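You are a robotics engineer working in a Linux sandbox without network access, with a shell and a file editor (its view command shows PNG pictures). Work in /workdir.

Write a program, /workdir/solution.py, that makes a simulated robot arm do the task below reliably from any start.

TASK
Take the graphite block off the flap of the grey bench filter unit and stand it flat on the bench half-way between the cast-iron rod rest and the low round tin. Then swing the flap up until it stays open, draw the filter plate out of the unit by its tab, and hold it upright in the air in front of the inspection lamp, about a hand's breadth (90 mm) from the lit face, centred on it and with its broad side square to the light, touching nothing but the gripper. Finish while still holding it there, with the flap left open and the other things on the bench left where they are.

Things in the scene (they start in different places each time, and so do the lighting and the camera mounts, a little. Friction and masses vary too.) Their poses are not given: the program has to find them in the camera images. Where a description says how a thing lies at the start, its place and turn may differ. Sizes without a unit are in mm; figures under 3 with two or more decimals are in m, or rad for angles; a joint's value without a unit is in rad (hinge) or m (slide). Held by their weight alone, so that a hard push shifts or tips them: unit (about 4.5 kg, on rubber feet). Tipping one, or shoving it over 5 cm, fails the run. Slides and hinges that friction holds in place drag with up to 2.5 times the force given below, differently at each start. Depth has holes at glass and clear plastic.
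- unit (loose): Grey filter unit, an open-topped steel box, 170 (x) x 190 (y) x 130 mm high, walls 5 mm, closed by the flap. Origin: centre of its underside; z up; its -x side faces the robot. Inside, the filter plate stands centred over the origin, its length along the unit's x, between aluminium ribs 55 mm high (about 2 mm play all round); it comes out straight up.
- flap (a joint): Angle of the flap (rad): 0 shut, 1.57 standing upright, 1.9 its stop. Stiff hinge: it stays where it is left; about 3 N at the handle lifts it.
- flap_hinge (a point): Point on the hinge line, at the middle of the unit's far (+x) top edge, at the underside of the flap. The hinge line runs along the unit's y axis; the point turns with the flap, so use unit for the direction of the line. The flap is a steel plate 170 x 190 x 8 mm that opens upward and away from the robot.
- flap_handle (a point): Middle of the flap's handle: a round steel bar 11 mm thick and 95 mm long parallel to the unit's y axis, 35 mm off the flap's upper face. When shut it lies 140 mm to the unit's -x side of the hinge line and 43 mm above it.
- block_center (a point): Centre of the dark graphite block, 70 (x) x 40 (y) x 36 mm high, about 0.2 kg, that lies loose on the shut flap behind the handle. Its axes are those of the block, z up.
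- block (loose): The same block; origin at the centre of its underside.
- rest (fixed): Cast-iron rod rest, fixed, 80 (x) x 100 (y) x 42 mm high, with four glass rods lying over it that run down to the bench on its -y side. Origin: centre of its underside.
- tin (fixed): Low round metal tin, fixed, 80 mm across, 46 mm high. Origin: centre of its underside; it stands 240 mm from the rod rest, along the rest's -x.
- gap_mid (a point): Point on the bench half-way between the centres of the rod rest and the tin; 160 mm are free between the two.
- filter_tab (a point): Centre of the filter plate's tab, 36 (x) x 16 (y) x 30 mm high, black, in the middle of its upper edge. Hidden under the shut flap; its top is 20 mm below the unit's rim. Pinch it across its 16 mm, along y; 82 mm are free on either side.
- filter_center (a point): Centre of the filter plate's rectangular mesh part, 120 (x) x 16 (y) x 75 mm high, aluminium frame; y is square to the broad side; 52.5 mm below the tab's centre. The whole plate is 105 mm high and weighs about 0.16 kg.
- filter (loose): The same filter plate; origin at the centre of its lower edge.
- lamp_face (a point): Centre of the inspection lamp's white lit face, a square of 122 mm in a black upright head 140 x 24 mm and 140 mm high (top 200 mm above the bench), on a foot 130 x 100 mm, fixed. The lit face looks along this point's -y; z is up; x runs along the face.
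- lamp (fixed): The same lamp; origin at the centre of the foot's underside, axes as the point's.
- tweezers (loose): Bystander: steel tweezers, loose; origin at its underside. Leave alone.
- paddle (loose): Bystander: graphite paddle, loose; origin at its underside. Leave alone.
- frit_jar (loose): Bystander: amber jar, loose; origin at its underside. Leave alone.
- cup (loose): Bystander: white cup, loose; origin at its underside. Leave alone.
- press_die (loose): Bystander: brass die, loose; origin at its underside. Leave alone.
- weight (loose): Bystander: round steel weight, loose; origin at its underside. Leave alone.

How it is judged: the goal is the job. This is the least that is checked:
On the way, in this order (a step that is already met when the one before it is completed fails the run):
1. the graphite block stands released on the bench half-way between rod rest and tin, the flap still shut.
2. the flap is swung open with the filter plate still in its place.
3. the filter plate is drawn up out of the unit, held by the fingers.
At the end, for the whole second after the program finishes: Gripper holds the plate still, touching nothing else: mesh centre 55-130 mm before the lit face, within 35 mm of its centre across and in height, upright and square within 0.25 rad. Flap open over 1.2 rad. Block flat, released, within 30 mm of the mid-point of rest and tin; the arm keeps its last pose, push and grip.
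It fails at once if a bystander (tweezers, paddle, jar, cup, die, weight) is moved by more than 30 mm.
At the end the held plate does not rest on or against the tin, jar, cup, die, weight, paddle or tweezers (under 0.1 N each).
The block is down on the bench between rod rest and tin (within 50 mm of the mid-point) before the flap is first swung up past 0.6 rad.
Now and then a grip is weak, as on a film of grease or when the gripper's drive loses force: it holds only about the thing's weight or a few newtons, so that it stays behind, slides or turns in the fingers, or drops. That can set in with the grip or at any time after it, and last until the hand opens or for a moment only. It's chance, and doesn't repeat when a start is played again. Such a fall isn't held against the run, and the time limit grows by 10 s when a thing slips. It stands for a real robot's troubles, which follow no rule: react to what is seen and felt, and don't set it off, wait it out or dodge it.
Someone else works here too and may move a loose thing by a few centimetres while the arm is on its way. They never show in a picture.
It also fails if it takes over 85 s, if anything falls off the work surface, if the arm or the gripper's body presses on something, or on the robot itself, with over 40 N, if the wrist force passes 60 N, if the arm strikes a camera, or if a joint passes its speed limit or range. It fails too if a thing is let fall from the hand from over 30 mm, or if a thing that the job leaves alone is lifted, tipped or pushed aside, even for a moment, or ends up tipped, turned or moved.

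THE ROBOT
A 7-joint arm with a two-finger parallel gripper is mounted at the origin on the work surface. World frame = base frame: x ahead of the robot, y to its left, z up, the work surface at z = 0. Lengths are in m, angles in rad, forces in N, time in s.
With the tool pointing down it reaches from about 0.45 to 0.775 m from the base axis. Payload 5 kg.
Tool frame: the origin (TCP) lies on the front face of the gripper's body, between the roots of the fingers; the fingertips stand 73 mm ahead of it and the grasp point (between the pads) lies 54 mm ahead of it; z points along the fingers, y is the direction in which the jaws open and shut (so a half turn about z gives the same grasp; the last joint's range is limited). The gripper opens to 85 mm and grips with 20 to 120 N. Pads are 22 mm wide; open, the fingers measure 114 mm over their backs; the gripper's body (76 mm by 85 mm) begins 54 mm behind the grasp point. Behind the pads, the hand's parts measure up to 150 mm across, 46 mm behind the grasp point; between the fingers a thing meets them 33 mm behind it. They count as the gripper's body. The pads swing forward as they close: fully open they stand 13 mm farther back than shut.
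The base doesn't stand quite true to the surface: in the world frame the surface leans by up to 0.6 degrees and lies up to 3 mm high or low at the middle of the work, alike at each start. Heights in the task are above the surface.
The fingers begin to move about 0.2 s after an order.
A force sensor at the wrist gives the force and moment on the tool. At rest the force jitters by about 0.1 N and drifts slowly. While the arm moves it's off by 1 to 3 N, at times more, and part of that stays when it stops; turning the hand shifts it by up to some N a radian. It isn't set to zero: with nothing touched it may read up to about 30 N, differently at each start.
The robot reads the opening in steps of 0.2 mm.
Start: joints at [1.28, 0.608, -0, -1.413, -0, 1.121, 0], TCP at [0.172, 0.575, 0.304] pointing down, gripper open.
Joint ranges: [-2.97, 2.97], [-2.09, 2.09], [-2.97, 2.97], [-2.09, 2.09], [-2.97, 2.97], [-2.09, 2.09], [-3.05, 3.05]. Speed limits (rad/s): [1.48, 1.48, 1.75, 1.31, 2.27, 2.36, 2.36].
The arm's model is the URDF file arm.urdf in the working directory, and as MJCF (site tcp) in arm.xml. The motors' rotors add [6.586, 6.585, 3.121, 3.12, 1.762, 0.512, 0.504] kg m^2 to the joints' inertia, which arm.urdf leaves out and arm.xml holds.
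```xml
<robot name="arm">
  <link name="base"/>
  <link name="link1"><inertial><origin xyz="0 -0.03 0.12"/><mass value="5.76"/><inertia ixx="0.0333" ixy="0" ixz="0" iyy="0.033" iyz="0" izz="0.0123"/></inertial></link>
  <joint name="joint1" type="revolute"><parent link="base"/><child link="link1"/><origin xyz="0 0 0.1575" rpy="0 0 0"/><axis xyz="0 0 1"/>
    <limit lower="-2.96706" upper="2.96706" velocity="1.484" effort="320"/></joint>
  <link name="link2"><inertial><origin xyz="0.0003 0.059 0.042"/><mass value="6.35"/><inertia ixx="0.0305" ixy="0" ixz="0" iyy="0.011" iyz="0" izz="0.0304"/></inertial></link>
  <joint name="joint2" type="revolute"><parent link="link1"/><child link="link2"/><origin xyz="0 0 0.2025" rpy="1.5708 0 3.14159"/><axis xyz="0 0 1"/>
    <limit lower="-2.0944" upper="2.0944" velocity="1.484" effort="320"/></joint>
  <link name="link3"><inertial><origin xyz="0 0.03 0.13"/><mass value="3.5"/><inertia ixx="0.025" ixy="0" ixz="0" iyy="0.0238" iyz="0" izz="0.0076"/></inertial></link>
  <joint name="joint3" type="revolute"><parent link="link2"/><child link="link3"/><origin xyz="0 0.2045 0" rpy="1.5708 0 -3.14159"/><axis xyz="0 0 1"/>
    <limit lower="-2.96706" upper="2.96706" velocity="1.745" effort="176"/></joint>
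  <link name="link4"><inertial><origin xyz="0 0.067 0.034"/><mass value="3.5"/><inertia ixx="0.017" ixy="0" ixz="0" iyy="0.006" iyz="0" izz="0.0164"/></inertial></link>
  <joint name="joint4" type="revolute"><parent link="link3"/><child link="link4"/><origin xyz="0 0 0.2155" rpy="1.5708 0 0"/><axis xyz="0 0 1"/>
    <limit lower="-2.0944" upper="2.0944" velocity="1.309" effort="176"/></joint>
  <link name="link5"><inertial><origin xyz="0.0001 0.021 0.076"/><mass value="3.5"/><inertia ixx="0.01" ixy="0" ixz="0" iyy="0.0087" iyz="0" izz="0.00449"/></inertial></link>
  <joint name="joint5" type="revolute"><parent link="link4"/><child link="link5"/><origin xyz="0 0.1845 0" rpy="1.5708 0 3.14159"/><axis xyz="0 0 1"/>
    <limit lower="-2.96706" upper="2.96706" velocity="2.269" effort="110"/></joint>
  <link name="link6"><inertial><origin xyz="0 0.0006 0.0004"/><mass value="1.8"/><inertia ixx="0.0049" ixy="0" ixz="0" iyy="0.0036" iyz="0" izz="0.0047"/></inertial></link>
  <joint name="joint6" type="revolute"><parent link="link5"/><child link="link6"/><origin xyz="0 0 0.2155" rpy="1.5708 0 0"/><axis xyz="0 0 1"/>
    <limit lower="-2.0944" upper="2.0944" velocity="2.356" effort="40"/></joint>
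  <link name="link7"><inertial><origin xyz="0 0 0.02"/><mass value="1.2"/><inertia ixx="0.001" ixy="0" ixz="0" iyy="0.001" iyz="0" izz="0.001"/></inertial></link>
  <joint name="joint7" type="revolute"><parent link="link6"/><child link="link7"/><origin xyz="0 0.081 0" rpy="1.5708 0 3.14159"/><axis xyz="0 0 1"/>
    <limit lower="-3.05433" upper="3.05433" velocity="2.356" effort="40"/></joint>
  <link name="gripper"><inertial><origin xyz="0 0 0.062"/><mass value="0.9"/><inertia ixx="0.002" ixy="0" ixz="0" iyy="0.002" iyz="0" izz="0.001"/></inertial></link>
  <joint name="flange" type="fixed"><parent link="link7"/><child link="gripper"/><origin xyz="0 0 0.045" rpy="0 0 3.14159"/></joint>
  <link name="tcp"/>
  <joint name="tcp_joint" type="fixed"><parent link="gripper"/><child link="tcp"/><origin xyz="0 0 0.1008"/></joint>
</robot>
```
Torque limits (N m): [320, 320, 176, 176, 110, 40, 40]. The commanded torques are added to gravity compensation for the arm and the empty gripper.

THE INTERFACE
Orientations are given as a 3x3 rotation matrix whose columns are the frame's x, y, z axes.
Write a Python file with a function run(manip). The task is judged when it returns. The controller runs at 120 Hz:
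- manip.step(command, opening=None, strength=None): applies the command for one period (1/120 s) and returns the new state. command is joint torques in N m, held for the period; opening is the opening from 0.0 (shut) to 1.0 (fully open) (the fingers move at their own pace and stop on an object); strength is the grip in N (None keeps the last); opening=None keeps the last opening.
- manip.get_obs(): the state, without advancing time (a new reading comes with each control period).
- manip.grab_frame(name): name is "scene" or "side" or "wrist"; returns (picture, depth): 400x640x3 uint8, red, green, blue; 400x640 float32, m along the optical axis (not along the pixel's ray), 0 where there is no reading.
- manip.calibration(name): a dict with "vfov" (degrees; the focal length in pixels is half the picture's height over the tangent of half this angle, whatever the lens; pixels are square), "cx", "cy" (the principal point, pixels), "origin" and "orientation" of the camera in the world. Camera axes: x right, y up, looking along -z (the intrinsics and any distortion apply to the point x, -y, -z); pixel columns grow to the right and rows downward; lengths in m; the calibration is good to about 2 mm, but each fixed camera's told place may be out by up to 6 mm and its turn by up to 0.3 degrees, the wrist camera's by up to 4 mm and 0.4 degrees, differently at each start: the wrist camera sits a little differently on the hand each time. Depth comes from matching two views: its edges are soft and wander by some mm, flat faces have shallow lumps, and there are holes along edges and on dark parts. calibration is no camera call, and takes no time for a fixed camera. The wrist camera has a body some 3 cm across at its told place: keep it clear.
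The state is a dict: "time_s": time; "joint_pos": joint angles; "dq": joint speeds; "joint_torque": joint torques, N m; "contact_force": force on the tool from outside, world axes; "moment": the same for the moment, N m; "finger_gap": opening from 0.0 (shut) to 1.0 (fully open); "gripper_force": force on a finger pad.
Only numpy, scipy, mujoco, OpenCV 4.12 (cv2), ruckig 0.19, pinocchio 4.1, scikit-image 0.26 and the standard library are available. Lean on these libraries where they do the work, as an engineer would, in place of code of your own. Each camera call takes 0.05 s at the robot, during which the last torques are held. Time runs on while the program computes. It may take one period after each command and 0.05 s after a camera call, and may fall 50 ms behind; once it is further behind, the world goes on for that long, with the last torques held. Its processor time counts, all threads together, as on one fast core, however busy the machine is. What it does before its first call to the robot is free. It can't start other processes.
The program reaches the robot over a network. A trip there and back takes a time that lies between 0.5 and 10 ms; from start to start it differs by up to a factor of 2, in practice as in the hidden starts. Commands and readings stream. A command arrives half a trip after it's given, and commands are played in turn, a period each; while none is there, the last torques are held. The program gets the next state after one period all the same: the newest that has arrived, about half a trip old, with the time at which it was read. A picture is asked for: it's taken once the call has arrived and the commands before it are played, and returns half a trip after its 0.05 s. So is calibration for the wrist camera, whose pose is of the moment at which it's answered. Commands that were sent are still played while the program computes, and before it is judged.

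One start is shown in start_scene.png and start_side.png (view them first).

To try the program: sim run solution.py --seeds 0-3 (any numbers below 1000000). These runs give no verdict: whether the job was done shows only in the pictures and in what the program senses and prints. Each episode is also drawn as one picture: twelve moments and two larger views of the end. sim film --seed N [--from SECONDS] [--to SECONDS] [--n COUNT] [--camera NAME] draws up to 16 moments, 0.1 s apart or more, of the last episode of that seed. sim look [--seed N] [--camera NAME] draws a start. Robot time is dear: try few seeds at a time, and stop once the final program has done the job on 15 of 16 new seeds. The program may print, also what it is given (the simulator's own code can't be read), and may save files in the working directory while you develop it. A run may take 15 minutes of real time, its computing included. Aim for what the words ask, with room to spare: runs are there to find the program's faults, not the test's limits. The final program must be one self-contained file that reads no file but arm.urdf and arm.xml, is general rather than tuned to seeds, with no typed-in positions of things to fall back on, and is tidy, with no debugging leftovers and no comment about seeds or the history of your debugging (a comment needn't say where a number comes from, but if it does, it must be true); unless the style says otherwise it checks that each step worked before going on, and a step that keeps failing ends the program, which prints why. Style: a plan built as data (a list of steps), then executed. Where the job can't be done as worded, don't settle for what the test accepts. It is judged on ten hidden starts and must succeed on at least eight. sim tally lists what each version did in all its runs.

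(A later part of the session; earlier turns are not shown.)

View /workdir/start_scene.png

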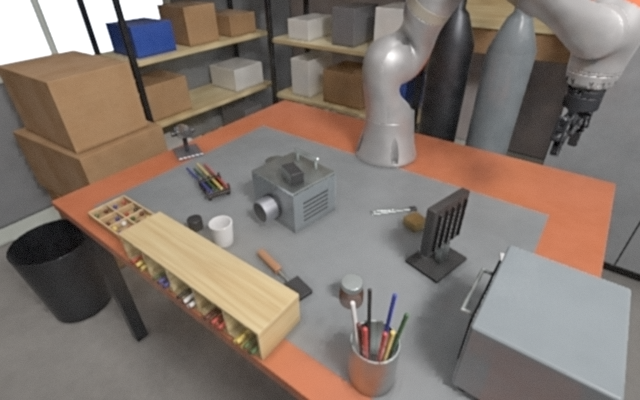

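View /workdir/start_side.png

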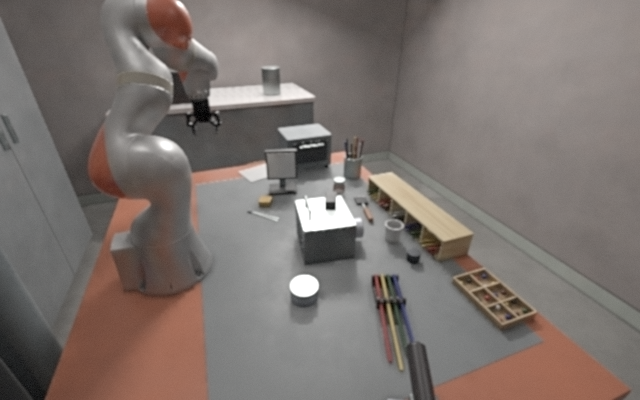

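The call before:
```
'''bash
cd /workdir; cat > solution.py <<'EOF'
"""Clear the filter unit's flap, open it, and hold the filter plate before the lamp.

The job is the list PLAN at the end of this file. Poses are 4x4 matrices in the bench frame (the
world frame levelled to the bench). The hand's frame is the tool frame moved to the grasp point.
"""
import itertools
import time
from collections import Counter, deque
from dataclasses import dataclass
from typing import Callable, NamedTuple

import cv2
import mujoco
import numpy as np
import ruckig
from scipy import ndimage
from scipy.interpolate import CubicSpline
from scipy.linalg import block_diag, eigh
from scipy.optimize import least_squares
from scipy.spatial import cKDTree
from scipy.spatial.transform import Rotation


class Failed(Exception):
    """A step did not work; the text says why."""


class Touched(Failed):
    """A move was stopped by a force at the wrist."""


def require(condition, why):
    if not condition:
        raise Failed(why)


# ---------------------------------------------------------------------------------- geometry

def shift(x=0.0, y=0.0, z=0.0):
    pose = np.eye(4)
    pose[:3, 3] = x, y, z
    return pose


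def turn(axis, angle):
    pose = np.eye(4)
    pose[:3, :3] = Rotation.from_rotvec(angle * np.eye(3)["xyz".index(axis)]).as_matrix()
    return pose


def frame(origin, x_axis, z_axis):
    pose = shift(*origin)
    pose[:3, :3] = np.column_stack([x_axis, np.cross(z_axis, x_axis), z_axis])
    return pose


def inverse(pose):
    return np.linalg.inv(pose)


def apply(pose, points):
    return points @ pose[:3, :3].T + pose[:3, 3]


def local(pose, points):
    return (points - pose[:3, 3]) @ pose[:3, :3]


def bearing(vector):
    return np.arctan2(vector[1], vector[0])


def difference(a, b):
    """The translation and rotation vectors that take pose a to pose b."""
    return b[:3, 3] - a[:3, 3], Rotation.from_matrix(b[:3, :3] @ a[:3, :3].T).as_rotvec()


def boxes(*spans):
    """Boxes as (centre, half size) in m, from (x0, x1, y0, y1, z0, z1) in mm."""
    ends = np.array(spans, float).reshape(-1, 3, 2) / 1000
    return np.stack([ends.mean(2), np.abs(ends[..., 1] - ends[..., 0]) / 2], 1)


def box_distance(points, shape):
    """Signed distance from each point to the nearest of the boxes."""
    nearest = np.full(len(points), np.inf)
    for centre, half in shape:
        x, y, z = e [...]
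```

```text
dev/data/snap_1184605.pkl 0.14 [0.509 0.03 ] [0.559 0.295 0.13 ] -0.28 [ 0.39  -0.354] 16539 [ 0.002  0.011  1.    -0.002]
    0.04 0.07 0.1 [ 0.079  0.631  0.    -1.882 -0.063  0.535  0.269] [-0.   -0.09  0.  ] 0.02 0.03 0.03 0.021833769685958192
dev/data/snap_1192102.pkl 0.14 [ 0.563 -0.089] [0.478 0.359 0.13 ] 0.04 [ 0.397 -0.402] 16170 [-0.     0.01   1.    -0.001]
    0.03 0.05 0.1 [-0.155  0.717  0.    -1.701  0.001  0.622 -0.108] [-0.   -0.09  0.  ] 0.01 0.03 0.03 0.021829791349461884
dev/data/snap_1193151.pkl 0.09 [0.459 0.147] [0.491 0.383 0.13 ] 0.28 [ 0.395 -0.311] 16317 [0.001 0.009 1.    0.002]
    0.04 0.75 0.17 [ 0.327  0.582  0.    -2.019 -0.069  0.377  0.163] [-0.022 -0.076  0.011] 0.98 0.017596855349030365 0.03 0.0283241314811675
dev/data/snap_1196754.pkl 0.12 [0.518 0.166] [0.483 0.378 0.13 ] -0.24 [ 0.391 -0.242] 16430 [ 0.     0.009  1.    -0.002]
    0.04 0.08 0.1 [ 0.338  0.689  0.    -1.768 -0.091  0.6    0.512] [ 0.    -0.076  0.   ] 0.25 0.02590849885412321 0.021349796953451013 0.021830533892334282
dev/data/snap_1197932.pkl 0.09 [ 0.505 -0.083] [0.553 0.403 0.13 ] 0.33 [ 0.361 -0.349] 15690 [0.    0.005 1.    0.001]
    0.03 0.07 0.1 [-0.176  0.636  0.    -1.878  0.05   0.532 -0.355] [ 0.   -0.09  0.  ] 0.0 0.03 0.03 0.021850102448165667
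dev/data/snap_1206527.pkl 0.11 [0.565 0.103] [0.527 0.388 0.13 ] -0.21 [ 0.382 -0.354] 16345 [ 0.003  0.009  1.    -0.002]
    0.03 0.08 0.1 [ 0.206  0.737  0.    -1.672 -0.08   0.647  0.475] [ 0.   -0.09  0.  ] 0.03 0.03 0.03 0.0218516986417794
dev/data/snap_1208957.pkl 0.13 [ 0.522 -0.028] [0.51  0.444 0.13 ] -0.13 [ 0.422 -0.394] 16556 [0.001 0.012 1.    0.001]
    0.04 0.06 0.1 [-0.05   0.652  0.    -1.846 -0.004  0.544 -0.1  ] [-0.   -0.09  0.  ] 0.03 0.03 0.03 0.021843160897532268
dev/data/snap_1209730.pkl 0.1 [0.539 0.126] [0.52 0.34 0.13] 0.17 [ 0.377 -0.289] 15775 [-0.002  0.007  1.     0.003]
    0.06 0.19 0.1 [ 0.257  0.706  0.    -1.743 -0.092  0.605  0.533] [-0.   -0.07  0.  ] 0.57 0.02105351070187822 0.017195634918662946 0.02183672008228478
dev/data/snap_1223661.pkl 0.14 [0.539 0.126] [0.606 0.316 0.13 ] -0.1 [ 0.41  -0.293] 15506 [-0.001  0.012  1.    -0.   ]
    0.08 0.22 0.17 [ 0.247  0.677  0.    -1.809 -0.065  0.491  0.163] [-0.022 -0.064  0.011] 2.39 0.019915700314941037 0.013801006986808199 0.02832413148116753
```

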